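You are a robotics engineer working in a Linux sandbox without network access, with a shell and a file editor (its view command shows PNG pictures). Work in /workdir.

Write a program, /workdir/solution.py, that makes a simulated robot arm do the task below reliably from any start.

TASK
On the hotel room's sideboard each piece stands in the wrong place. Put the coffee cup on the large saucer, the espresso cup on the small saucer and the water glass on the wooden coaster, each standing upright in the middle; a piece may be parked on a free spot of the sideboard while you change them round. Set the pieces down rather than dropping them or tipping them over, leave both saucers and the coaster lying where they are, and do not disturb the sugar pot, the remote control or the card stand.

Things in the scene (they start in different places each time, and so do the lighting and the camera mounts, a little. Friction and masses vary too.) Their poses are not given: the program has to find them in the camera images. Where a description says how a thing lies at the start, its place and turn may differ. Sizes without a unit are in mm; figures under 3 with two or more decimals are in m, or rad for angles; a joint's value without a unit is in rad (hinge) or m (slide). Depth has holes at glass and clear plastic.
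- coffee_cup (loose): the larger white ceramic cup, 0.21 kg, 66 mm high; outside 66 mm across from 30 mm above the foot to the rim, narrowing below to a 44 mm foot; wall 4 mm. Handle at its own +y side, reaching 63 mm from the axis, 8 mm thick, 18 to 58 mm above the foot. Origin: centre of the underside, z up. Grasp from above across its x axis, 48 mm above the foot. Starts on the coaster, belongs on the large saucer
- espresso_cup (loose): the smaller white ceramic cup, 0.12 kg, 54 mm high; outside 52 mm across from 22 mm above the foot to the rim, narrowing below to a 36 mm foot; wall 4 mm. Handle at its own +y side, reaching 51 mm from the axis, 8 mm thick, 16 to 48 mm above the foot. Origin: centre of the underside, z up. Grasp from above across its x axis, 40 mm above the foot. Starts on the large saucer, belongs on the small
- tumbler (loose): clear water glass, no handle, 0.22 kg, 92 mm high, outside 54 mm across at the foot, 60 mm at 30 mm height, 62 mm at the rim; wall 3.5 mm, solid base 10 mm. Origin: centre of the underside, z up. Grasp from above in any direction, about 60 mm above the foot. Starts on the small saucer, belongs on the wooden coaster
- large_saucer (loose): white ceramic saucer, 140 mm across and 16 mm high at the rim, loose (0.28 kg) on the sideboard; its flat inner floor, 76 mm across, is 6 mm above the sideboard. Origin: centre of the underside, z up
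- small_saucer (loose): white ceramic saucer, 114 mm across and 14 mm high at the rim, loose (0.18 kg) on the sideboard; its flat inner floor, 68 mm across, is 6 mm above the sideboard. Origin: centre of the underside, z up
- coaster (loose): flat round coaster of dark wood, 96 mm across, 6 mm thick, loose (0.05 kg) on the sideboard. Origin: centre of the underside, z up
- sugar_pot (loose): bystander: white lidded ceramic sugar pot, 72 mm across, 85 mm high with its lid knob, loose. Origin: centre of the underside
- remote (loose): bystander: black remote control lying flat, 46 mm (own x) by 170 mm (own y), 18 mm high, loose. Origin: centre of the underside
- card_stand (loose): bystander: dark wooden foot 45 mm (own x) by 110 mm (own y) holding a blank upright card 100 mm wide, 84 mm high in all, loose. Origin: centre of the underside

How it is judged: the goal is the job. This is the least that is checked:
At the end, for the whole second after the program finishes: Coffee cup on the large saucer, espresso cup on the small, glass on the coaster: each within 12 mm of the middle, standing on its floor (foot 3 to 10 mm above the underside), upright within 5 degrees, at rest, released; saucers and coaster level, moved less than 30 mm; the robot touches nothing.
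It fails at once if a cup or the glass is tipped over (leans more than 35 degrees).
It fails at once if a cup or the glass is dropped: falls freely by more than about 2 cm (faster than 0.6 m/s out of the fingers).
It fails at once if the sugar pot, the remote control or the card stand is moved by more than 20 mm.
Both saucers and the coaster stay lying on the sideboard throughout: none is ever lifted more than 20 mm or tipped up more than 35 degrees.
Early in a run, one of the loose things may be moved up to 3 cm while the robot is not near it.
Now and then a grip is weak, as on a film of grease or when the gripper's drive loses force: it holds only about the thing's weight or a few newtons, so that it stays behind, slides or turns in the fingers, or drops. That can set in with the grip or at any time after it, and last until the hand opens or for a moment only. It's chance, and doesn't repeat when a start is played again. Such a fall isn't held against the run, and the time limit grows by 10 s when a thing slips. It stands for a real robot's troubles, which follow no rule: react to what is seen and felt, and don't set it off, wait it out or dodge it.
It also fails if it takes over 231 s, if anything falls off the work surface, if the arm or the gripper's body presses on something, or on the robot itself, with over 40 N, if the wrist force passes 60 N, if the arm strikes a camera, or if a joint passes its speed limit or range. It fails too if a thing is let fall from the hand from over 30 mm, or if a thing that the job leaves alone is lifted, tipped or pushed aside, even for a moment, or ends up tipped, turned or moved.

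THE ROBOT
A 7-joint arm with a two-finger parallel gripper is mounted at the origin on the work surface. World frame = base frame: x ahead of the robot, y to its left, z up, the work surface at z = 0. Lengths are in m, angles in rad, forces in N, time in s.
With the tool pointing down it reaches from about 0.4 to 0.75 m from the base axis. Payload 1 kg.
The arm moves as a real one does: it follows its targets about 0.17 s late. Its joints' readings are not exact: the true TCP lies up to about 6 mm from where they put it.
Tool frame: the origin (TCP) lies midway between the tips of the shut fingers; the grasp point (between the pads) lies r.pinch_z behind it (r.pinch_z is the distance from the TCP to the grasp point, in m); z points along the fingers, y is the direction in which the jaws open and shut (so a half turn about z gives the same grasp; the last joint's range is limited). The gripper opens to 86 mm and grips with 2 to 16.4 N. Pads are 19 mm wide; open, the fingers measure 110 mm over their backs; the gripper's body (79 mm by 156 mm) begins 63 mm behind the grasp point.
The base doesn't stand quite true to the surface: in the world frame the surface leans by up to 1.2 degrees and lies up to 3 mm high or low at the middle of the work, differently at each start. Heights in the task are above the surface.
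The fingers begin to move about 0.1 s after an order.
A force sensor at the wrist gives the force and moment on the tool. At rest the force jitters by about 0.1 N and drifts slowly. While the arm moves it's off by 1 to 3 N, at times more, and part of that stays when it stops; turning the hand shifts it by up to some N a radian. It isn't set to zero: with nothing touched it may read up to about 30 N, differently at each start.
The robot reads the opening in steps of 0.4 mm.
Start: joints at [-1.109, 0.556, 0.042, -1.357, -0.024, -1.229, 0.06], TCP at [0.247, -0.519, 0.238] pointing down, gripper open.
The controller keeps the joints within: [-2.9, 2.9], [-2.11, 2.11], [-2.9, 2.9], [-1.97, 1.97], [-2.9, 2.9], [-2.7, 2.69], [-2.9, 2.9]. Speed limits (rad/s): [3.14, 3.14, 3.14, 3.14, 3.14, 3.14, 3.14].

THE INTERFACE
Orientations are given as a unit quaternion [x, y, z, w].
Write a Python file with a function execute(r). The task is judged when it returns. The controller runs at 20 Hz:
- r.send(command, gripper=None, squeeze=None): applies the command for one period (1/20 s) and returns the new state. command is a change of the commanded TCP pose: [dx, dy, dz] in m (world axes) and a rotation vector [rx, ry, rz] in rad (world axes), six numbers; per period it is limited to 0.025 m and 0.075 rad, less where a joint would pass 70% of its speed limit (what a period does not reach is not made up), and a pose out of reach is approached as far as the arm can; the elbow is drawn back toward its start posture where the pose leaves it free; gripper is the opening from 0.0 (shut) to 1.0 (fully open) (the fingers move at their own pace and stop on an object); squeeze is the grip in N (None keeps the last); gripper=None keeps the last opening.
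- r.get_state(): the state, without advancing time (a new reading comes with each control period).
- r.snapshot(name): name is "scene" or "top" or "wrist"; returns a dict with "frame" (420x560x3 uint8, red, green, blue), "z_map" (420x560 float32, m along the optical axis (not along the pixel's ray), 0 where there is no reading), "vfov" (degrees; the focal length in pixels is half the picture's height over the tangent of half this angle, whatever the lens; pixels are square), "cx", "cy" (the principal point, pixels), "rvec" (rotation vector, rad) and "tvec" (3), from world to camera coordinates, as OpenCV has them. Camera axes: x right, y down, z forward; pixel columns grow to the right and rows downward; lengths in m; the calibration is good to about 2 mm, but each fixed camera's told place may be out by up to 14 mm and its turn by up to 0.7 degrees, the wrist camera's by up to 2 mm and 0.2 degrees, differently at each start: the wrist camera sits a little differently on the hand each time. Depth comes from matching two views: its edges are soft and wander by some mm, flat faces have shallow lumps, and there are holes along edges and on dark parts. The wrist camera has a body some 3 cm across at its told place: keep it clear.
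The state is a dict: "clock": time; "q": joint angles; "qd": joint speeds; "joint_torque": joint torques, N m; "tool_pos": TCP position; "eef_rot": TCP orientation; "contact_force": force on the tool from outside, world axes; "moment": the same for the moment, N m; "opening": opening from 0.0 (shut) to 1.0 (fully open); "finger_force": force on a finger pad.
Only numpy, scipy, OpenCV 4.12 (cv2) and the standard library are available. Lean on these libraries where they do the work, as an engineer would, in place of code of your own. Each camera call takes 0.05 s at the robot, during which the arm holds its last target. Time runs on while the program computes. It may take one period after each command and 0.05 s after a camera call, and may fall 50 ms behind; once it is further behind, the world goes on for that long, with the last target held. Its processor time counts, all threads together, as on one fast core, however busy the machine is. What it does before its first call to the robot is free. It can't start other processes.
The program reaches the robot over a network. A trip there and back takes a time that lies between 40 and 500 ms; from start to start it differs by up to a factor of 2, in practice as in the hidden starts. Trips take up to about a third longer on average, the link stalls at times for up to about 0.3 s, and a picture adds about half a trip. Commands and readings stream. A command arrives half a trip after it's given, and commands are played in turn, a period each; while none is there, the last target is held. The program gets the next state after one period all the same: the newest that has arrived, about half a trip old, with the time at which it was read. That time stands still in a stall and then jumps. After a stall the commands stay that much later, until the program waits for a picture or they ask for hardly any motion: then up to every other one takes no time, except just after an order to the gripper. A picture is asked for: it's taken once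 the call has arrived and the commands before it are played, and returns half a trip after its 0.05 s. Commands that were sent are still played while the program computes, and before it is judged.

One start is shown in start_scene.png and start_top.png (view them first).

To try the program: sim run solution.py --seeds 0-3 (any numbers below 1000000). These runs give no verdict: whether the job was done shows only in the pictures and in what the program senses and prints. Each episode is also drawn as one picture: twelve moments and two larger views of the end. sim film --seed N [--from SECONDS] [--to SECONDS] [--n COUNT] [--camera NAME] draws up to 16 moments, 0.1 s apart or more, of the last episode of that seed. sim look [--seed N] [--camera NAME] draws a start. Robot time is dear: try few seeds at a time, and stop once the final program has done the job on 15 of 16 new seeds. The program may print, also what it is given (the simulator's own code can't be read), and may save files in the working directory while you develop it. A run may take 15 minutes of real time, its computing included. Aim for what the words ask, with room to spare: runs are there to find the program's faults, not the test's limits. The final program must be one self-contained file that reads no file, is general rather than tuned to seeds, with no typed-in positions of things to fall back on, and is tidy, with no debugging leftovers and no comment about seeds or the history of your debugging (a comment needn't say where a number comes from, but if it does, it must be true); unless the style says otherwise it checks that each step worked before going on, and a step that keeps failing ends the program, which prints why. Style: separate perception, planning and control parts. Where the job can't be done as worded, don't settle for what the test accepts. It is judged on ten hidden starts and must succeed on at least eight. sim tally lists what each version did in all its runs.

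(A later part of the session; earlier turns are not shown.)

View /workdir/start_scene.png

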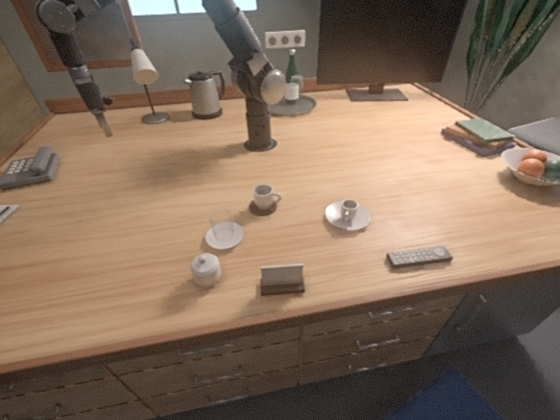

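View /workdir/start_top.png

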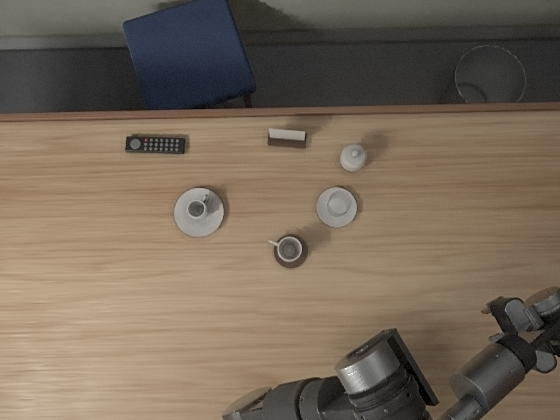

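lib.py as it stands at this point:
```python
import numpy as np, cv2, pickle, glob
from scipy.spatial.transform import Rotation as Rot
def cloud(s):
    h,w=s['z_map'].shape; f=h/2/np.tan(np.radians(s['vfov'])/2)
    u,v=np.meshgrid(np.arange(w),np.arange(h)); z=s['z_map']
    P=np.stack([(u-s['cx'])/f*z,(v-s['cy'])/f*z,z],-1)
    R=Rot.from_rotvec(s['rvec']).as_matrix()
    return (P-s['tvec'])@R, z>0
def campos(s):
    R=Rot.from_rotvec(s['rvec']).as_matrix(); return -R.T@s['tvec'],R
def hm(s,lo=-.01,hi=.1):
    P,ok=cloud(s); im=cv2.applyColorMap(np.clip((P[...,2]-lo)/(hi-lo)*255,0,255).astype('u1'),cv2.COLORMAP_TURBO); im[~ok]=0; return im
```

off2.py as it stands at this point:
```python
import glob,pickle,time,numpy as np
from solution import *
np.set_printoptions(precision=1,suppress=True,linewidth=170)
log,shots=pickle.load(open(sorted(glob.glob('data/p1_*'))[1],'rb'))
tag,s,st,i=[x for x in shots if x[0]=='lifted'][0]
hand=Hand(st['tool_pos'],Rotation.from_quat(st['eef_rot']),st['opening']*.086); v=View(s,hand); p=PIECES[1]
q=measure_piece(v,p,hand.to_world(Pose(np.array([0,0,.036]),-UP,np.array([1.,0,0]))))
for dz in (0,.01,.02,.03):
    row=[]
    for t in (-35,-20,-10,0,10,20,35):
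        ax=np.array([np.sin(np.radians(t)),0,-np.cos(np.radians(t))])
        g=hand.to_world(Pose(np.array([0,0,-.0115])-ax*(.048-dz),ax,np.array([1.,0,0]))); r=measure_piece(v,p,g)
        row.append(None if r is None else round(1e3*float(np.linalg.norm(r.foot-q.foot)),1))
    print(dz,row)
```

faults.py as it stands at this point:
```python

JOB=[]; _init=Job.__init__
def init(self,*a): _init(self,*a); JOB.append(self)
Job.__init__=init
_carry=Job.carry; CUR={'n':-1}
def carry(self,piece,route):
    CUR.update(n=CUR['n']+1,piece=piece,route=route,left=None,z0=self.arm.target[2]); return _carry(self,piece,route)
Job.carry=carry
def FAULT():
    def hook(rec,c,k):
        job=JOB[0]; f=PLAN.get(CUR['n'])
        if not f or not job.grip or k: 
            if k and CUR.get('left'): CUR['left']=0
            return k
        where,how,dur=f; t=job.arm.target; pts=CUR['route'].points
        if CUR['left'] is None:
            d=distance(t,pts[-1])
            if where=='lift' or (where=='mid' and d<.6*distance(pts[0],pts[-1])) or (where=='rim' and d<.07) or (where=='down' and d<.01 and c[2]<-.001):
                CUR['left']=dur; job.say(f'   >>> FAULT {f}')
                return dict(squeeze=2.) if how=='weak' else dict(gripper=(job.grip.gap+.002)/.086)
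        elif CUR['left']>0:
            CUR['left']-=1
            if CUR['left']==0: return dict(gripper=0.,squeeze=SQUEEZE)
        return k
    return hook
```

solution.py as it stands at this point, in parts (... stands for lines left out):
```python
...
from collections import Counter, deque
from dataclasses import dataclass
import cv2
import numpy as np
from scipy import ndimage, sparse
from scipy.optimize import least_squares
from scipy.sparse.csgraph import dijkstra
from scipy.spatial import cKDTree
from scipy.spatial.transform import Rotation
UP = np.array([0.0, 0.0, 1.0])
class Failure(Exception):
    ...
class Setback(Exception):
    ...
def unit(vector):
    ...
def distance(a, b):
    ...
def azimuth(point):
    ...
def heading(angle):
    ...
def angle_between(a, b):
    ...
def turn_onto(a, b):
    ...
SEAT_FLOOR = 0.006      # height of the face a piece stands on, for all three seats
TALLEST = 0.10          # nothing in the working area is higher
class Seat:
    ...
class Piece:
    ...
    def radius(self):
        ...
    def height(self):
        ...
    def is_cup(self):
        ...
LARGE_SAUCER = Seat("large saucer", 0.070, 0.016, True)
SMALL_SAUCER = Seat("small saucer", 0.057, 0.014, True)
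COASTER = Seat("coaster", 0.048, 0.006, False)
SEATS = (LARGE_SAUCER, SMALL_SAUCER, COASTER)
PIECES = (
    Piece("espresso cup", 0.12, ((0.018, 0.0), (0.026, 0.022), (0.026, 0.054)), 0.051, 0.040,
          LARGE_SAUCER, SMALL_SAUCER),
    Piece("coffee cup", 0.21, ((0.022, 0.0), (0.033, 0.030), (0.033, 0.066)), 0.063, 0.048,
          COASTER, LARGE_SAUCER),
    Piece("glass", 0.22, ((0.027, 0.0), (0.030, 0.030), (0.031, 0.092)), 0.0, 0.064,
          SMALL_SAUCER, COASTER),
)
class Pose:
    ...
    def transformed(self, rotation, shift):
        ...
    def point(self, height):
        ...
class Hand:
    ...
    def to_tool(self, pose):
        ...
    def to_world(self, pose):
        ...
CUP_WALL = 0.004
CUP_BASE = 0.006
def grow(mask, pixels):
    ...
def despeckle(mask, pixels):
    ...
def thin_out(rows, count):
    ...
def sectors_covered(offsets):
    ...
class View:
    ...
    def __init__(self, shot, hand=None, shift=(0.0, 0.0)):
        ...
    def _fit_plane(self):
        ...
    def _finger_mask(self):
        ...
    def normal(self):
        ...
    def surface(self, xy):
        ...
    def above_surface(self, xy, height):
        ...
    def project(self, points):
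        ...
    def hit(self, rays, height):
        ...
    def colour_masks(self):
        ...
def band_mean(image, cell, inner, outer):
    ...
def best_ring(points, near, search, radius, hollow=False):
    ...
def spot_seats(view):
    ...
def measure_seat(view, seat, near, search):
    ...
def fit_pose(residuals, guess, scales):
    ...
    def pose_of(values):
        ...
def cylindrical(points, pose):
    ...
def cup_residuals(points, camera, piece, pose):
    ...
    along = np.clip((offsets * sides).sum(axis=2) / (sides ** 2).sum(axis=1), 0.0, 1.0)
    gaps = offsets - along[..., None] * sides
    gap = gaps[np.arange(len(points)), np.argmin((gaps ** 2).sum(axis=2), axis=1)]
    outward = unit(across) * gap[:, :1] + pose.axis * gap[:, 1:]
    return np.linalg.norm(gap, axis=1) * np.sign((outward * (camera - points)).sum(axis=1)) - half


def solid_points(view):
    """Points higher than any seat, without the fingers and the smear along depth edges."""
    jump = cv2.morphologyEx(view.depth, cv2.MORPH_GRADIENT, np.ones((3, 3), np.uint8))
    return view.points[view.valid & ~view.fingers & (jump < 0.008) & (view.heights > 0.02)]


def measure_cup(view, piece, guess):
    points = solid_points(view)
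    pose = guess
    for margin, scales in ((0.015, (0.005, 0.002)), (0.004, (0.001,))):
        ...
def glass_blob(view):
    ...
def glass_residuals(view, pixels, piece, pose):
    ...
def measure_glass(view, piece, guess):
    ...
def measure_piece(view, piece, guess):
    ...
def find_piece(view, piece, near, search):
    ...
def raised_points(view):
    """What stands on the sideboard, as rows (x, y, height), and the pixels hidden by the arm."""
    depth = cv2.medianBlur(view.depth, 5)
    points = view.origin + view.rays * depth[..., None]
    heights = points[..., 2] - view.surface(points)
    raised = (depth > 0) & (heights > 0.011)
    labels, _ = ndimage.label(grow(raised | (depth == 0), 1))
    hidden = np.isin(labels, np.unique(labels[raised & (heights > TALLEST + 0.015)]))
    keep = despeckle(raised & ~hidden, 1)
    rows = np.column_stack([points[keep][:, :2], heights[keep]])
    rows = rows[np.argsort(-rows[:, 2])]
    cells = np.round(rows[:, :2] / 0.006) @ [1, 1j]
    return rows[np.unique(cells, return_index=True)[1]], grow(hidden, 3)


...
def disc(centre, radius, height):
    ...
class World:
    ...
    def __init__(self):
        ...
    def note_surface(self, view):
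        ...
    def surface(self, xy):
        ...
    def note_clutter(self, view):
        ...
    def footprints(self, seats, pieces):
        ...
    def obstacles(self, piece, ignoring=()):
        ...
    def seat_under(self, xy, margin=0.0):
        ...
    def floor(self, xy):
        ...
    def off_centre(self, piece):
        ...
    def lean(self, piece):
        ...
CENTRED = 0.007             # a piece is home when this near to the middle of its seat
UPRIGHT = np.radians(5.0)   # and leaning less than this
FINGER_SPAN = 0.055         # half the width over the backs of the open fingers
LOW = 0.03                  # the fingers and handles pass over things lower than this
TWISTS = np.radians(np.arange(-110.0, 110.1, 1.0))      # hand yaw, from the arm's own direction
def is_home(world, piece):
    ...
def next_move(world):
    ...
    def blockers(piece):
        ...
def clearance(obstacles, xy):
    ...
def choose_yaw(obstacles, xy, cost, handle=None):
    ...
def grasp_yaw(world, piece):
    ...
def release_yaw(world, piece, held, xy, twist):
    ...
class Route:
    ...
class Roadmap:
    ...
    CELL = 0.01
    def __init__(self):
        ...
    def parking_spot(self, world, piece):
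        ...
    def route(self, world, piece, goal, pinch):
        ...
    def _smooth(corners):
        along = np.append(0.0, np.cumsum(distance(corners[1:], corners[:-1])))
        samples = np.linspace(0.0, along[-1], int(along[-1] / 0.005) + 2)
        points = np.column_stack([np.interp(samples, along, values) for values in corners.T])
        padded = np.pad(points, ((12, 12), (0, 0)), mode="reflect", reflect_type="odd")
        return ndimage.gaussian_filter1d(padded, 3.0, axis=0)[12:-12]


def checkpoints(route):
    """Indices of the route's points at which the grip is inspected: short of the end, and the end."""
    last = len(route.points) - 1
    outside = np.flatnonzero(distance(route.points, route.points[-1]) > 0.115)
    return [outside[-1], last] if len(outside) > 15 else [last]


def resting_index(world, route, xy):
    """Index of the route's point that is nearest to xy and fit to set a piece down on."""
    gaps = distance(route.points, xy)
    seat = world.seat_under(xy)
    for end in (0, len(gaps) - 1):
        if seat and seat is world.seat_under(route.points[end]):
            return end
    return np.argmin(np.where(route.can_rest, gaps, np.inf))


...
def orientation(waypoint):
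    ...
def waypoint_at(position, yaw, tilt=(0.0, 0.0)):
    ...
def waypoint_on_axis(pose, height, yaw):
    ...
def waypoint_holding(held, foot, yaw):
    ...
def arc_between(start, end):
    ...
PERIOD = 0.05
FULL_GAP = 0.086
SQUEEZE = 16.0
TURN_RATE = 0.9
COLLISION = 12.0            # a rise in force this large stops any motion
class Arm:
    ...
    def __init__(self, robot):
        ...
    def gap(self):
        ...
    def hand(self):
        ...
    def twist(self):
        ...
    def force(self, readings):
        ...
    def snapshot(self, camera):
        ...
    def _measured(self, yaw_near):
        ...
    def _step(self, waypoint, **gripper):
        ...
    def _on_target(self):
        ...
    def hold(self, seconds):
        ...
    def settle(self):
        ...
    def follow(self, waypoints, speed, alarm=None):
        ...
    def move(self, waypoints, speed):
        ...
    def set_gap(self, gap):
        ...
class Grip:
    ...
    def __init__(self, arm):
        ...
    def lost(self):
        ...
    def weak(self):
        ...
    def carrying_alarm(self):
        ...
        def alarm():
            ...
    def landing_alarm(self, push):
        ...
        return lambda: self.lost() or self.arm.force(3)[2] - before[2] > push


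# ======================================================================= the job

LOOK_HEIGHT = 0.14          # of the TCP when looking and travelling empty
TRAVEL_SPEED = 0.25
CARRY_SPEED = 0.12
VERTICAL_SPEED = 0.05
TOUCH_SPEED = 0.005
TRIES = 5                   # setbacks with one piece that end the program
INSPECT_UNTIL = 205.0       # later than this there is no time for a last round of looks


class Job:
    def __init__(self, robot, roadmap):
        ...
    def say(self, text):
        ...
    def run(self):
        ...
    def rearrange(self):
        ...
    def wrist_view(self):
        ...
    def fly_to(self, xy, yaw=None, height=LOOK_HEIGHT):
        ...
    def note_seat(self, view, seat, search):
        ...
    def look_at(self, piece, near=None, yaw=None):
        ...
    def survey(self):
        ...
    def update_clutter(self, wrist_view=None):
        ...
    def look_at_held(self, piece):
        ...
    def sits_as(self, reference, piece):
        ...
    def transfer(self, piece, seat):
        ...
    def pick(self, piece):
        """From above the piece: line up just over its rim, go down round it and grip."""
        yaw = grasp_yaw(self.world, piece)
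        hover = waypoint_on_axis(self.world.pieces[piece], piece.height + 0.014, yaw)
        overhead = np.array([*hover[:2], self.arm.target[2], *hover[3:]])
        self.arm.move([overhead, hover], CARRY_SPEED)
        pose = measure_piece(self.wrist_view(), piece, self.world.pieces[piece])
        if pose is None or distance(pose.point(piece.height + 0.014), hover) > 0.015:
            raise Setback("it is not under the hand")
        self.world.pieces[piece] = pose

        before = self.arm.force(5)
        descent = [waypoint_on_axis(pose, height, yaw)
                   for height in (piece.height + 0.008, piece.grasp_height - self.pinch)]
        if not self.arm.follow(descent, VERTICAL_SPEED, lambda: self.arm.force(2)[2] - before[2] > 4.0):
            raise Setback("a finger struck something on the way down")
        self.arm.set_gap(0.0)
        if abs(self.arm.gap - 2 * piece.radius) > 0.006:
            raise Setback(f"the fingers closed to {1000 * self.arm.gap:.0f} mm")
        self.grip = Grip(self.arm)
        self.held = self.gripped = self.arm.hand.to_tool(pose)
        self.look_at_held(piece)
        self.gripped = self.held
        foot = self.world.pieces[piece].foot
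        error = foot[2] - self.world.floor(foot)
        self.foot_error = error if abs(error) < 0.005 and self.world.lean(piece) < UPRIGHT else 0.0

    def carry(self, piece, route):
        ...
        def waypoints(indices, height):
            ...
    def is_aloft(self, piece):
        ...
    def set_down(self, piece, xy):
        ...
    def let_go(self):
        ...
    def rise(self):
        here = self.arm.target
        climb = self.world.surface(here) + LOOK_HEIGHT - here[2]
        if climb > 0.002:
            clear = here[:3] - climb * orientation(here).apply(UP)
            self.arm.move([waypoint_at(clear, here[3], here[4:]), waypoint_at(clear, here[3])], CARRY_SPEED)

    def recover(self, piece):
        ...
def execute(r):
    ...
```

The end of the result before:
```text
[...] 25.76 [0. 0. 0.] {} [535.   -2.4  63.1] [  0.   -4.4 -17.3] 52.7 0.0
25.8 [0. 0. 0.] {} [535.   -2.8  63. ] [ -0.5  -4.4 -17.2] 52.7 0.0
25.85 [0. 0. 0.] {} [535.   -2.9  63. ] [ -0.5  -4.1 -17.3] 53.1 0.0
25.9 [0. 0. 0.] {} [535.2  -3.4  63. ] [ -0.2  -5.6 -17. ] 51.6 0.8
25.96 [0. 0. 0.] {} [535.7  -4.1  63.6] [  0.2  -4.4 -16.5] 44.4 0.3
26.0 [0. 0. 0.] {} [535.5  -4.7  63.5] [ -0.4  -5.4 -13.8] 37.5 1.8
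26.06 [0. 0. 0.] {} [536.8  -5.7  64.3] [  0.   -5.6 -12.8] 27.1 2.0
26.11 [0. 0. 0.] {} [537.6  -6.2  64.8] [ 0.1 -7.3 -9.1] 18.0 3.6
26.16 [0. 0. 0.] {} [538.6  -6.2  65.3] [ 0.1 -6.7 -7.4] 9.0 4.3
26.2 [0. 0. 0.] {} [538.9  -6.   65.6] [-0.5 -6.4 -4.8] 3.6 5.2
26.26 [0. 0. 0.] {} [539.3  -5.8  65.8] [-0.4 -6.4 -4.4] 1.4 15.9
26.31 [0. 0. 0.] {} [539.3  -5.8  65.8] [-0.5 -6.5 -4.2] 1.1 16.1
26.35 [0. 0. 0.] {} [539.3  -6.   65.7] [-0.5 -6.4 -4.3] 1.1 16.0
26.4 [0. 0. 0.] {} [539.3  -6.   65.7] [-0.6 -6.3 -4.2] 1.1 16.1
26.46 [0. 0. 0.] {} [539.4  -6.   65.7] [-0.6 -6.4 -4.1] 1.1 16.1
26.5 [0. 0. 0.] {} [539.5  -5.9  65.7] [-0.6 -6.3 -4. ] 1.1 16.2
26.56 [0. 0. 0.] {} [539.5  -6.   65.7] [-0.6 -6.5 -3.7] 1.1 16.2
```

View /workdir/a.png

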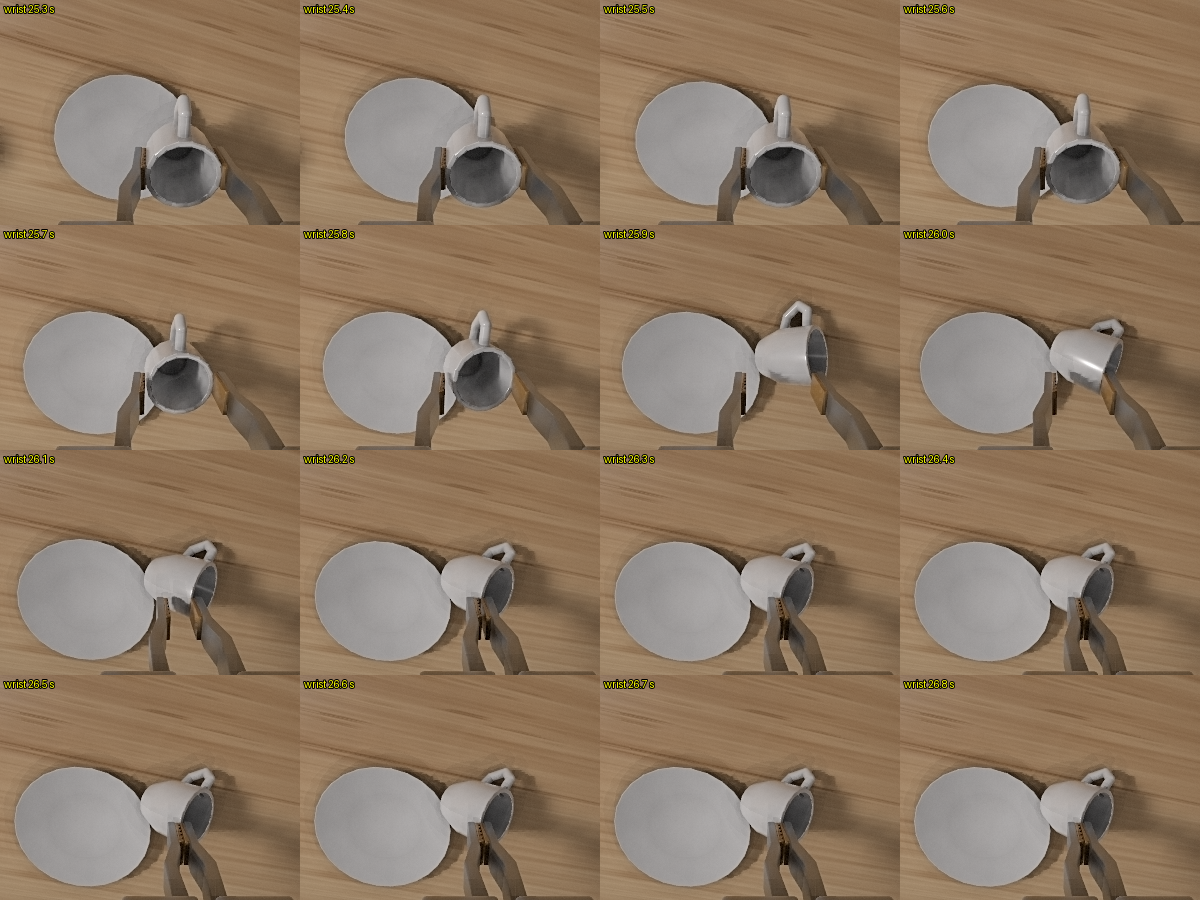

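```bash
cd /workdir; python3 - <<'E'
s=open('solution.py').read()
a=s.index("def checkpoints(route)"); b=s.index("def resting_index")
s=s[:a]+'''def checkpoints(route):
    """Indices of the points at which to inspect the grip: before crossing a seat's rim, and the end."""
    last = len(route.points) - 1
    before_rim = np.flatnonzero(route.can_rest)[-2]
    return [before_rim, last] if 15 < before_rim < last - 5 else [last]


'''+s[b:]
open('solution.py','w').write(s)
s=open('faults.py').read()
s=s.replace("(where=='mid' and d<.6*distance(pts[0],pts[-1]))","(where=='mid' and distance(t,pts[0])>.11)")
open('faults.py','w').write(s)
E
rm data/run_*
(cat solution.py suffix.py faults.py; echo "PLAN={0:('mid','open',6),1:('lift','open',25),3:('mid','weak',200)}") > devA.py
(cat solution.py suffix.py faults.py; echo "PLAN={1:('mid','open',2),3:('mid','open',6)}") > devB.py
sim run devA.py --seeds 2 > A.txt & sim run devB.py --seeds 3 > B.txt; wait; cat A.txt B.txt
```

```text
seed 2: ran (37.0 s, 0.86 s of it while the program computed)
  peaks (forces smoothed over 0.04 s; joint_speed as a share of its limit): {'wrist_N': 1.62, 'joint_speed': 0.14}
  printed:
    [  4.8 s]    saw glass [ 448.  -367.8] h 3.7 lean 0.5 small saucer [ 446.1 -367.3]
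    [ 10.8 s]    saw espresso cup [496.5  71.7] h 5.9 lean 1.0 large saucer [495.6  72.2]
    [ 15.0 s]    saw coffee cup [463.1 303.1] h 5.8 lean 1.1 coaster [463.  301.7]
    [ 17.9 s]    saw espresso cup [496.5  71.4] h 5.8 lean 0.7 large saucer [495.5  71.7]
    [ 18.3 s] espresso cup to a free spot
    [ 22.9 s]    held [ 0.3 -0.7 28.1] ax [-1.   0.1] h 6.1 ok True F [ -0.4  -4.5 -16.9] gap 50.9 ff 10.7
              route n 44 height 0.034 tall clearance 0.199 rmin 0.501
    [ 24.7 s]    held [-0.7 -0.8 29.9] ax [ 0.3 -0. ] h 32.2 ok True F [ -0.3  -4.  -18.3] gap 50.9 ff 16.0
    [ 25.9 s]    >>> FAULT ('mid', 'open', 6)
    [ 27.2 s] espresso cup: it has slipped out of the fingers
    [ 35.5 s] stopped, the job is not done: the espresso cup is not to be found standing upright
    data/run_1799220365.11.pk
seed 2 drawn, picture: /workdir/pics/film_14_2.png
1 run
seed 3: ran (146.27 s, 1.85 s of it while the program computed)
  peaks (forces smoothed over 0.04 s; joint_speed as a share of its limit): {'wrist_N': 6.0, 'joint_speed': 0.21}
  printed:
    [  5.6 s]    saw espresso cup [ 450.2 -298.1] h 5.6 lean 1.6 large saucer [ 448.3 -297.2]
    [  8.9 s]    saw coffee cup [ 585.8 -127.9] h 5.9 lean 1.6 coaster [ 582.  -130.4]
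    [ 13.1 s]    saw glass [616.4 180.6] h 4.3 lean 1.3 small saucer [614.  180.9]
    [ 17.1 s]    saw espresso cup [ 449.9 -297.6] h 5.7 lean 1.8 large saucer [ 447.9 -296.6]
    [ 17.5 s] espresso cup to a free spot
    [ 22.1 s]    held [ 0.6 -1.4 28.3] ax [-1.6  0.7] h 6.3 ok True F [5.4 0.  0.6] gap 50.9 ff 16.0
              route n 56 height 0.034 tall clearance 0.103 rmin 0.434
    [ 23.8 s]    held [ 0.3 -1.1 28.7] ax [-1.2  0.1] h 33.6 ok True F [ 5.8 -0.  -0.9] gap 50.9 ff 16.0
    [ 27.3 s]    held [ 0.2 -0.8 28.4] ax [-1.2  0.1] h 33.8 ok True F [ 5.4 -0.2 -0.9] gap 50.9 ff 16.0
    [ 30.4 s]    held [ 0.  -1.1 28.5] ax [-0.8  0.3] h 0.1 ok True F [4.6 0.4 4.2] gap 50.9 ff 16.0
    [ 34.6 s]    saw espresso cup [450.9 -40. ] h -0.4 lean 1.6 None None
    [ 37.7 s]    saw coffee cup [ 585.  -127.6] h 5.8 lean 1.5 coaster [ 581.7 -130.7]
    [ 38.1 s] coffee cup to the large saucer
    [ 42.5 s]    held [ 0.5 -1.1 36.3] ax [-1.3  0.1] h 6.1 ok True F [ 5.6 -0.2  0.6] gap 64.6 ff 16.0
              route n 61 height 0.036 tall clearance 0.134 rmin 0.537
    [ 44.2 s]    held [ 0.7 -1.3 36.4] ax [-1.6  0.3] h 35.3 ok True F [ 5.1 -0.1 -2.1] gap 64.6 ff 16.0
    [ 45.5 s]    >>> FAULT ('mid', 'open', 2)
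    [ 46.9 s] coffee cup: it has slipped out of the fingers
    [ 51.1 s]    saw coffee cup [ 586.9 -244.5] h 0.1 lean 1.5 None None
    [ 52.8 s]    saw coffee cup [ 586.9 -244.5] h -0.2 lean 1.5 None None
    [ 53.1 s] coffee cup to the large saucer
    [ 57.5 s]    held [ 0.6 -0.8 36.4] ax [-1.5 -0.1] h 0.2 ok True F [ 5.7 -0.4  0.6] gap 64.6 ff 16.0
              route n 99 height 0.115 tall clearance 0.049 rmin 0.537
    [ 61.0 s]    held [ 0.8 -1.4 36.6] ax [-1.5  0.5] h 114.6 ok True F [ 5.3  0.  -2. ] gap 64.6 ff 16.0
    [ 65.2 s]    held [ 0.9 -1.5 36.6] ax [-1.3  0.4] h 115.1 ok True F [ 5.5  0.  -2.1] gap 64.6 ff 16.0
    [ 67.6 s]    held [ 1.  -1.1 36.5] ax [-1.9  0.4] h 115.0 ok True F [ 5.6 -0.  -2. ] gap 64.6 ff 16.0
    [ 72.3 s]    held [ 0.7 -1.1 36.4] ax [-1.5  0.2] h 6.2 ok True F [5.1 0.6 1.3] gap 64.6 ff 16.0
    [ 76.2 s]    saw coffee cup [ 447.6 -297. ] h 5.9 lean 1.5 large saucer [ 447.8 -296.7]
    [ 79.9 s]    saw glass [616.4 180.6] h 4.3 lean 1.4 small saucer [614.  180.5]
    [ 80.3 s] glass to the coaster
    [ 84.9 s]    held [ 1.6 -0.8 51.6] ax [-1.1 -0. ] h 5.1 ok True F [ 5.7 -0.2  0.7] gap 60.3 ff 16.0
              route n 65 height 0.045 tall clearance 0.104 rmin 0.580
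    [ 86.9 s]    held [ 1.6 -0.8 51.8] ax [-1.1 -0. ] h 45.3 ok True F [ 5.4  0.2 -2.3] gap 60.3 ff 16.0
    [ 88.0 s]    >>> FAULT ('mid', 'open', 6)
    [ 89.3 s] glass: it has slipped out of the fingers
    [ 93.3 s]    saw glass [583.1  69.2] h -2.0 lean 1.5 None None
    [ 96.1 s]    saw espresso cup [451.5 -39.8] h -0.4 lean 1.9 None None
    [ 96.5 s] espresso cup to the small saucer
    [101.0 s]    held [ 0.2 -0.9 28.3] ax [-1.  -0.2] h 0.1 ok True F [5.2 0.4 0.7] gap 50.9 ff 16.0
              route n 73 height 0.034 tall clearance 0.085 rmin 0.452
    [102.8 s]    held [ 0.3 -1.  28.4] ax [-1.3 -0.1] h 33.8 ok True F [ 5.4  0.2 -0.8] gap 50.9 ff 16.0
    [106.2 s]    held [ 0.3 -0.6 28.4] ax [-1.5 -0.2] h 33.8 ok True F [ 5.3 -0.1 -0.8] gap 50.9 ff 16.0
    [108.3 s]    held [ 0.5 -1.3 28.5] ax [-1.4  0.1] h 33.9 ok True F [ 5.2 -0.3 -0.8] gap 50.9 ff 16.0
    [111.4 s]    held [ 0.3 -0.7 28.4] ax [-1.2 -0.4] h 6.2 ok True F [ 5.  -0.4  1.1] gap 50.9 ff 16.0
    [115.6 s]    saw espresso cup [614.5 180.3] h 5.7 lean 1.7 small saucer [613.8 181.1]
    [117.7 s]    saw glass [582.7  69.3] h -2.0 lean 1.5 None None
    [118.0 s] glass to the coaster
    [122.5 s]    held [ 0.8 -0.7 52.3] ax [-1.1 -0.1] h -1.0 ok True F [5.6 0.3 0.7] gap 60.6 ff 16.0
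              route n 42 height 0.045 tall clearance 0.074 rmin 0.580
    [124.5 s]    held [ 0.7 -0.7 52.4] ax [-1.1 -0.1] h 45.3 ok True F [ 5.7  0.1 -2.4] gap 60.6 ff 16.0
    [126.6 s]    held [ 0.6 -1.  52.2] ax [-1.1 -0. ] h 46.1 ok True F [ 5.8  0.1 -2.3] gap 60.6 ff 16.0
    [129.0 s]    held [ 0.6 -0.8 52.2] ax [-1.  -0.1] h 44.7 ok True F [ 5.3  0.4 -2.5] gap 60.6 ff 16.0
    [132.3 s]    held [ 0.6 -0.8 52.2] ax [-0.9 -0.1] h 5.1 ok True F [5.  0.5 2.3] gap 60.6 ff 15.9
    [136.1 s]    saw glass [ 583.  -130.7] h 4.5 lean 1.3 coaster [ 582.2 -130.7]
    [136.5 s]    saw glass [ 583.  -130.7] h 4.4 lean 1.3 coaster [ 582.  -130.5]
    [139.9 s]    saw coffee cup [ 447.6 -297.7] h 5.7 lean 1.3 large saucer [ 448.3 -297.1]
    [144.7 s]    saw espresso cup [615.  180.1] h 5.6 lean 2.1 small saucer [614.3 180.9]
    [144.7 s] the espresso cup stands 1.1 mm from the middle of the small saucer, leaning 2.1 degrees
    [144.7 s] the coffee cup stands 0.9 mm from the middle of the large saucer, leaning 1.3 degrees
    [144.7 s] the glass stands 1.0 mm from the middle of the coaster, leaning 1.3 degrees
    [144.7 s] done
    data/run_1799220421.24.pk
seed 3 drawn, picture: /workdir/pics/film_13_3.png
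1 run
```

```bash
cd /workdir; sim film --seed 2 --from 26.0 --to 27.2 --n 12 --camera wrist; cp pics/part_3_2.png a.png; cat > routes.py <<'E'
import sys
from lib import *
log,R=pickle.load(open(sys.argv[1],'rb')); ims=[]
for ob,pts,h in R:
    im=np.full((350,600,3),255,'u1'); px=lambda p:(int(300-p[1]*550),int(350-(p[0]-.27)*550))
    for p in ob: cv2.circle(im,px(p),1,(0,0,200) if p[2]>.03 else (200,150,0),-1)
    for p in pts: cv2.circle(im,px(p),1,(0,150,0),-1)
    cv2.circle(im,px(pts[0]),5,(0,0,0),1); ims.append(im)
while len(ims)%3: ims.append(ims[0]*0)
cv2.imwrite('b.png',np.vstack([np.hstack(ims[i:i+3]) for i in range(0,len(ims),3)]))
E
python3 routes.py data/run_1799220421.24.pk
```

View /workdir/a.png

View /workdir/b.png

```text
picture: /workdir/pics/part_3_2.png
```

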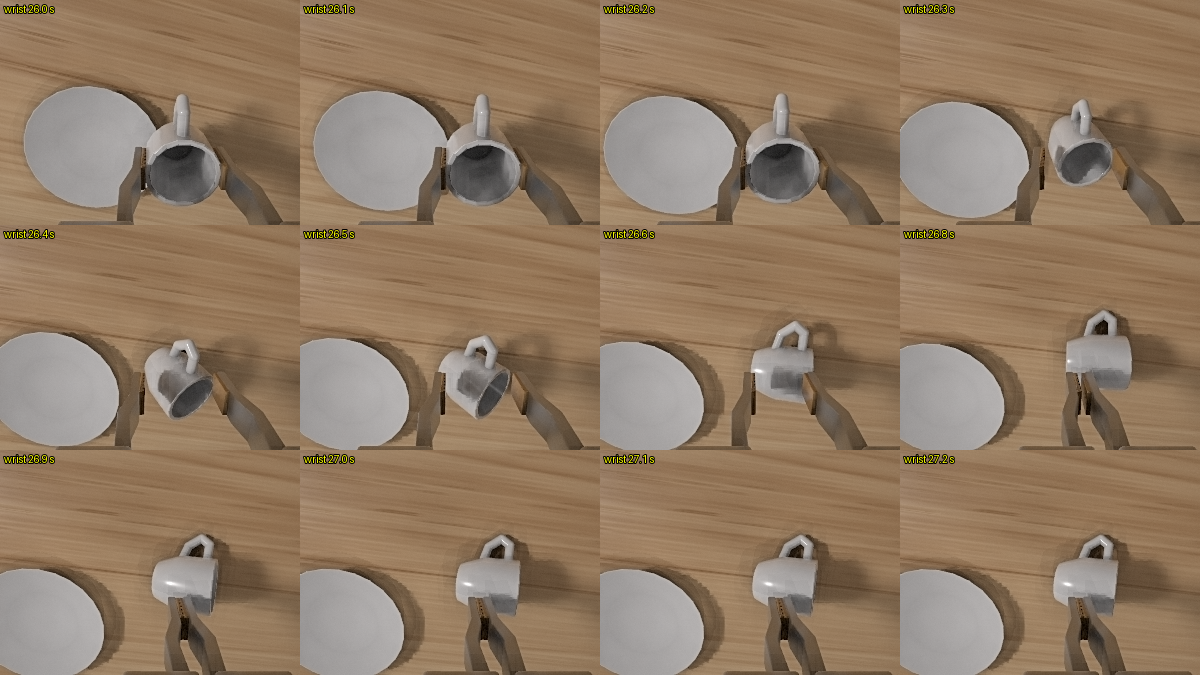

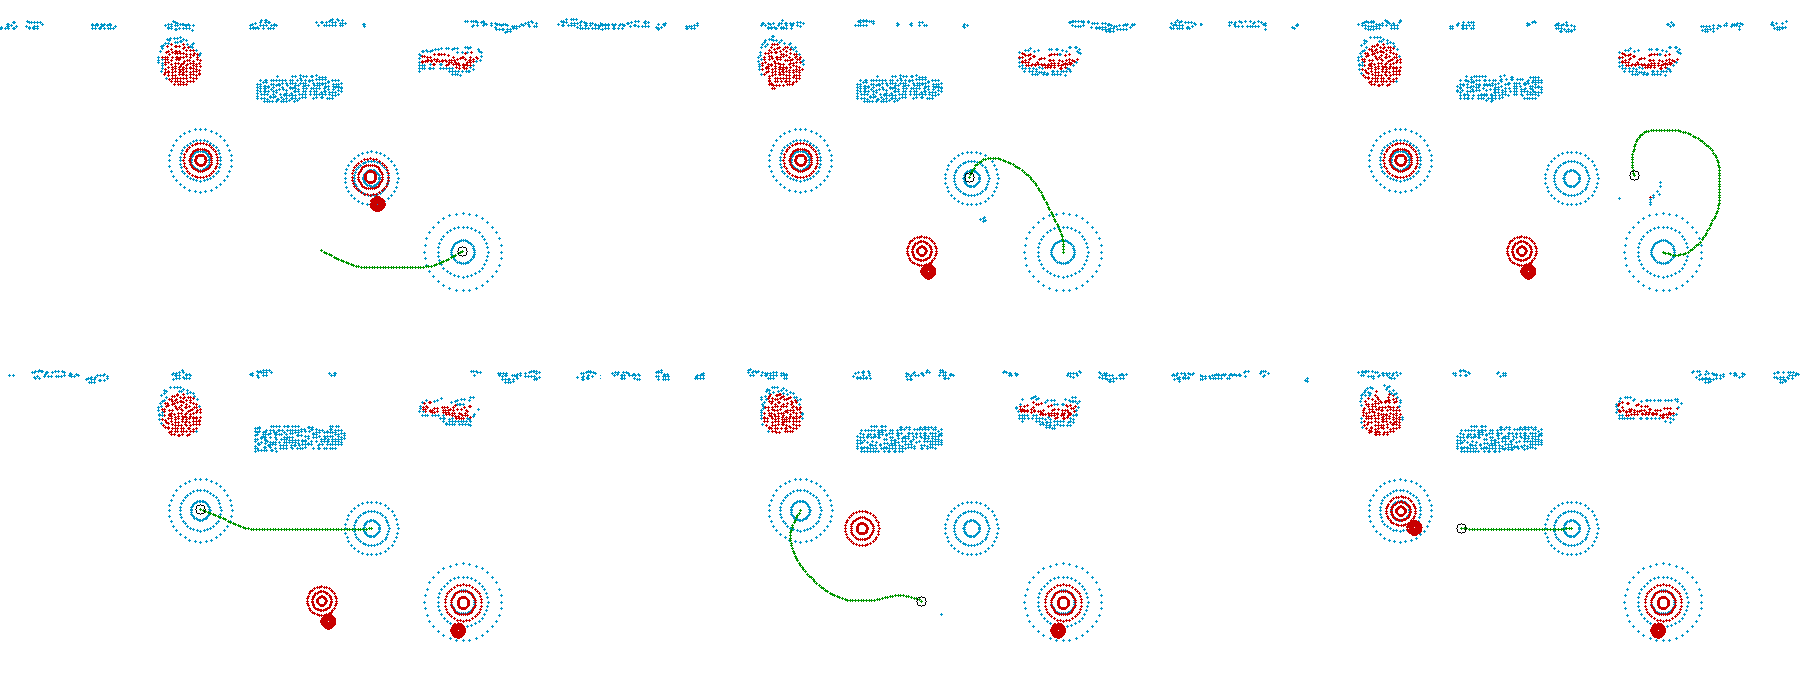

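```bash
cd /workdir; python3 - <<'E'
s=open('solution.py').read()
def rep(a,b):
    global s
    assert s.count(a)==1,a
    s=s.replace(a,b)
rep('''def solid_points(view):
    """Points higher than any seat, without the fingers and the smear along depth edges."""
    jump = cv2.morphologyEx(view.depth, cv2.MORPH_GRADIENT, np.ones((3, 3), np.uint8))
    return view.points[view.valid & ~view.fingers & (jump < 0.008) & (view.heights > 0.02)]
''','''def unsmeared(depth):
    """Pixels with a reading that is not part of the smear along a depth edge."""
    return cv2.morphologyEx(depth, cv2.MORPH_GRADIENT, np.ones((3, 3), np.uint8)) < 0.03 * depth


def solid_points(view):
    """Trustworthy points higher than any seat, without the fingers."""
    return view.points[unsmeared(view.depth) & ~view.fingers & (view.heights > 0.02)]
''')
rep("keep = despeckle(raised & ~hidden, 1)","keep = despeckle(raised & ~hidden & unsmeared(depth), 2 if view.hand else 1)")
rep("CARRY_SPEED = 0.12\n","APPROACH_SPEED = 0.12\nCARRY_SPEED = 0.09\n")
rep("self.arm.move([overhead, hover], CARRY_SPEED)","self.arm.move([overhead, hover], APPROACH_SPEED)")
rep("waypoint_at(clear, here[3])], CARRY_SPEED)","waypoint_at(clear, here[3])], APPROACH_SPEED)")
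open('solution.py','w').write(s)
E
cat > off3.py <<'E'
import glob,pickle,sys
from solution import *
ims=[]
sh=[x for f in sorted(glob.glob('data/run_1799220421.24.pk.*')) for x in pickle.load(open(f,'rb'))]
for n,s,st,i in sh:
    if not (n=='top' and st['clock']<20 or n=='wrist' and st['tool_pos'][2]>.135 and st['opening']>.9 and st['clock']<55): continue
    hand=Hand(st['tool_pos'],Rotation.from_quat(st['eef_rot']),st['opening']*.086) if n=='wrist' else None
    ob=raised_points(View(s,hand))[0]
    im=np.full((300,450,3),255,'u1'); px=lambda p:(int(225-p[1]*500),int(300-(p[0]-.3)*500))
    for p in ob: cv2.circle(im,px(p),1,(0,0,200) if p[2]>.03 else (200,150,0),-1)
    im[0]=im[:,0]=0; ims.append(im)
while len(ims)%4: ims.append(ims[0]*0)
cv2.imwrite('b.png',np.vstack([np.hstack(ims[i:i+4]) for i in range(0,len(ims),4)]))
E
python3 off3.py; python3 off2.py
(cat solution.py suffix.py faults.py; echo "PLAN={0:('lift','open',25),2:('mid','weak',200),4:('mid','open',1),6:('down','open',4)}") > devA.py
sim run devA.py --seeds 4
```

View /workdir/b.png

```text
0 [0.3, 0.4, 0.4, 0.0, 0.3, 0.1, 0.2]
0.01 [0.3, 0.4, 0.4, 0.0, 0.3, 0.1, 0.2]
0.02 [0.3, 0.4, 0.4, 0.0, 0.3, 0.1, 0.2]
0.03 [0.3, 0.4, 0.4, 0.0, 0.3, 0.1, 0.2]
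seed 4: ran (195.97 s, 2.14 s of it while the program computed)
  peaks (forces smoothed over 0.04 s; joint_speed as a share of its limit): {'wrist_N': 19.28, 'joint_speed': 0.3}
  printed:
    [  5.9 s]    saw glass [ 530.2 -297.7] h 2.5 lean 0.6 small saucer [ 528.8 -299.3]
    [ 10.6 s]    saw espresso cup [570.2 -38.4] h 5.4 lean 0.7 large saucer [566.2 -37.5]
    [ 13.2 s]    saw coffee cup [643. 168.] h 5.7 lean 0.3 coaster [641.3 166.9]
    [ 16.2 s]    saw espresso cup [569.7 -38.6] h 5.3 lean 0.3 large saucer [565.9 -38.5]
    [ 16.7 s] espresso cup to a free spot
    [ 21.6 s]    held [-0.4 -1.2 28.6] ax [ 0.4 -0.1] h 5.8 ok True F [-13.7  -1.1  -3.9] gap 50.9 ff 16.0
              route n 39 height 0.034 tall clearance 0.143 rmin 0.446
    [ 21.6 s]    >>> FAULT ('lift', 'open', 25)
    [ 23.4 s] espresso cup: it has slipped out of the fingers
    [ 28.1 s]    saw espresso cup [569.4 -37.3] h 5.4 lean 0.6 large saucer [565.9 -38.9]
    [ 29.8 s]    saw espresso cup [569.5 -37.5] h 5.4 lean 0.4 large saucer [566.  -37.5]
    [ 30.3 s] espresso cup to a free spot
    [ 35.2 s]    held [ 0.1 -1.1 28.7] ax [0.  0.1] h 5.7 ok True F [-13.2  -1.3  -4. ] gap 50.9 ff 16.0
              route n 39 height 0.034 tall clearance 0.143 rmin 0.446
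    [ 37.1 s]    held [-0.3 -1.2 28.6] ax [0.2 0.2] h 34.0 ok True F [-13.3  -1.4  -5.6] gap 50.9 ff 16.0
    [ 40.5 s]    held [-0.2 -1.1 28.6] ax [ 0.4 -0.3] h 33.8 ok True F [-13.5  -1.2  -5.4] gap 50.9 ff 16.0
    [ 43.8 s]    held [-0.3 -1.1 28.7] ax [ 0.3 -0.2] h -0.3 ok True F [-14.   -0.7  -0.5] gap 50.9 ff 16.0
    [ 48.2 s]    saw espresso cup [ 420.5 -149.9] h -0.7 lean 0.3 None None
    [ 54.1 s]    saw coffee cup [643.8 165.5] h 5.5 lean 0.6 coaster [642.1 165.5]
    [ 54.6 s] coffee cup to the large saucer
    [ 59.4 s]    held [-0.2 -0.9 36.9] ax [ 0.  -0.2] h 5.7 ok True F [-13.9  -1.2  -3.3] gap 64.6 ff 16.0
              route n 47 height 0.036 tall clearance 0.135 rmin 0.567
    [ 61.3 s]    held [-0.2 -0.9 36.9] ax [ 0.  -0.2] h 35.5 ok True F [-13.7  -1.2  -6.5] gap 64.6 ff 16.0
    [ 63.8 s]    held [-0.8 -1.3 36.7] ax [ 0.3 -0.1] h 35.8 ok True F [-13.6  -0.9  -6.3] gap 64.6 ff 16.0
    [ 64.1 s]    >>> FAULT ('mid', 'weak', 200)
    [ 65.5 s]    held [-0.6 -1.3 36.9] ax [ 0.1 -0.1] h 31.5 ok True F [-13.7  -0.7  -6.7] gap 64.6 ff 2.0
    [ 67.5 s]    held [ 0.1 -1.  36.7] ax [-0.2  0. ] h 36.8 ok True F [-13.6  -1.5  -6.4] gap 64.6 ff 2.0
    [ 70.9 s]    held [-0.2 -1.1 37.1] ax [ 0.  -0.1] h -4.0 ok True F [-14.4  -1.   -3.4] gap 64.6 ff 2.0
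    [ 73.4 s] coffee cup: the grip did not hold, so it was set down on the way
    [ 75.2 s]    saw coffee cup [593.3  75.6] h -0.5 lean 0.4 None None
    [ 76.6 s]    saw coffee cup [593.6  75.8] h -0.5 lean 0.2 None None
    [ 77.1 s] coffee cup to the large saucer
    [ 81.9 s]    held [-0.2 -1.  36.8] ax [-0.1 -0.2] h -3.5 ok True F [-14.2  -1.4  -3.9] gap 64.6 ff 16.0
              route n 26 height 0.036 tall clearance 0.132 rmin 0.567
    [ 83.9 s]    held [ 0.3 -0.8 36.8] ax [-0.4 -0.1] h 36.9 ok True F [-13.7  -1.   -6.6] gap 64.6 ff 16.0
    [ 86.5 s]    held [-1.  -1.2 37.5] ax [-0.2 -0.2] h 35.0 ok True F [-13.6  -0.8  -6.7] gap 64.6 ff 16.0
    [ 89.9 s]    held [ 0.  -1.1 36.8] ax [-0.3 -0.1] h 5.7 ok True F [-15.   -0.4   0.7] gap 64.6 ff 16.0
    [ 94.1 s]    saw coffee cup [566.6 -39.7] h 5.5 lean 0.2 large saucer [566.1 -39.6]
    [ 98.0 s]    saw glass [ 530.2 -297.6] h 2.5 lean 0.6 small saucer [ 529.1 -299. ]
    [ 98.5 s] glass to the coaster
    [103.3 s]    held [ 0.2 -0.3 51.8] ax [ 0.6 -0.5] h 3.9 ok True F [-13.4  -1.4  -4.1] gap 62.1 ff 16.0
              route n 131 height 0.045 tall clearance 0.061 rmin 0.420
    [105.4 s]    held [ 0.1 -0.1 51.9] ax [ 0.6 -0.5] h 45.3 ok True F [-13.5  -1.2  -7.1] gap 62.1 ff 16.0
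    [106.8 s]    >>> FAULT ('mid', 'open', 1)
    [108.4 s]    held [-0.2 -0.2 62.9] ax [ 0.8 -0.4] h 34.9 ok False F [-13.6  -1.4  -6.8] gap 62.4 ff 16.0
    [111.9 s]    held [-0.4 -0.3 62.8] ax [ 0.7 -0.4] h -2.0 ok False F [-13.9  -0.9  -3.2] gap 62.4 ff 15.9
    [114.2 s] glass: the grip did not hold, so it was set down on the way
    [116.0 s]    saw glass [ 510.9 -152.1] h -3.5 lean 0.4 None None
    [118.1 s]    saw espresso cup [ 420.6 -149.6] h -0.7 lean 0.3 None None
    [118.6 s] espresso cup to the small saucer
    [123.6 s]    held [-0.1 -1.4 28.7] ax [0.3 0.3] h -0.1 ok True F [-13.6  -1.4  -3.6] gap 50.9 ff 5.2
              route n 51 height 0.034 tall clearance 0.060 rmin 0.430
    [125.7 s] espresso cup: it has slipped out of the fingers
    [130.4 s]    saw espresso cup [ 426.  -126.1] h -0.6 lean 0.5 None None
    [133.8 s]    saw espresso cup [ 424.7 -123.3] h -0.4 lean 1.1 None None
    [134.3 s] espresso cup to the small saucer
    [139.2 s]    held [-0.5 -1.4 28.9] ax [0.6 0.3] h -0.4 ok True F [-12.8  -1.3  -4. ] gap 50.9 ff 16.0
              route n 58 height 0.034 tall clearance 0.061 rmin 0.420
    [141.2 s]    held [-0.6 -1.2 28.8] ax [0.9 0.2] h 34.0 ok True F [-12.9  -1.2  -5.4] gap 50.9 ff 16.0
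    [146.3 s]    held [-0.2 -1.2 28.6] ax [ 0.2 -0.2] h 34.4 ok True F [-13.   -1.5  -5.4] gap 50.9 ff 16.0
    [149.6 s]    held [-0.3 -1.2 28.7] ax [0.4 0.1] h 34.1 ok True F [-13.5  -1.   -5.3] gap 50.9 ff 16.0
    [149.8 s]    >>> FAULT ('down', 'open', 4)
    [152.3 s] espresso cup: it has slipped out of the fingers
    [157.1 s]    saw espresso cup [ 526.7 -276.4] h 5.6 lean 0.4 small saucer [ 528.5 -296.6]
    [158.9 s]    saw espresso cup [ 526.2 -276.1] h 5.2 lean 0.6 small saucer [ 528.5 -296.5]
    [159.4 s] espresso cup to the small saucer
    [164.3 s]    held [-0.4 -1.1 28.6] ax [ 0.7 -0.3] h 5.7 ok True F [-12.7  -1.8  -4.2] gap 50.9 ff 16.0
              route n 6 height 0.034 tall clearance 0.094 rmin 0.593
    [166.1 s]    held [-0.4 -1.  28.6] ax [ 0.4 -0.3] h 34.1 ok True F [-13.2  -1.2  -5.3] gap 50.9 ff 16.0
    [167.7 s]    held [-0.2 -1.2 28.4] ax [ 0.5 -0.1] h 34.4 ok True F [-13.   -1.2  -5.5] gap 50.9 ff 16.0
    [169.5 s]    held [-0.  -0.9 28.5] ax [ 0.2 -0.5] h 39.2 ok True F [-13.2  -1.3  -5.3] gap 50.9 ff 16.0
    [172.8 s]    held [-0.2 -1.5 28.6] ax [0.3 0. ] h 5.7 ok True F [-13.4  -1.1  -2.3] gap 50.9 ff 16.0
    [175.4 s] espresso cup: the grip did not hold, so it was set down on the way
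    [177.2 s]    saw espresso cup [ 525.9 -275.3] h 5.1 lean 0.6 small saucer [ 526.4 -293.6]
    [177.7 s]    saw espresso cup [ 526.  -275.7] h 5.2 lean 0.5 small saucer [ 526.4 -293.8]
    [178.2 s] espresso cup to the small saucer
    [183.0 s]    held [-0.2 -1.1 28.9] ax [ 0.3 -0.2] h 5.7 ok True F [-12.9  -1.3  -4.2] gap 50.9 ff 16.0
              route n 6 height 0.034 tall clearance 0.093 rmin 0.593
    [185.0 s]    held [-0.3 -1.3 28.9] ax [0.5 0.1] h 34.1 ok True F [-13.3  -1.3  -5.6] gap 50.9 ff 16.0
    [186.6 s]    held [-0.1 -1.3 28.8] ax [ 0.4 -0.2] h 34.4 ok True F [-13.2  -1.2  -5.1] gap 50.9 ff 16.0
    [188.4 s]    held [-0.2 -1.2 28.7] ax [0.2 0.2] h 39.5 ok True F [-13.3  -1.3  -5.5] gap 50.9 ff 16.0
    [191.7 s]    held [-0.3 -1.1 28.8] ax [ 0.4 -0.1] h 5.7 ok True F [-13.9  -0.9  -2.4] gap 50.9 ff 16.0
    [194.4 s] espresso cup: the grip did not hold, so it was set down on the way
    [194.4 s] stopped, the job is not done: moving the espresso cup keeps failing: the grip did not hold, so it was set down on the way
    data/run_1799220572.84.pk
seed 4 drawn, picture: /workdir/pics/film_15_4.png
1 run
```

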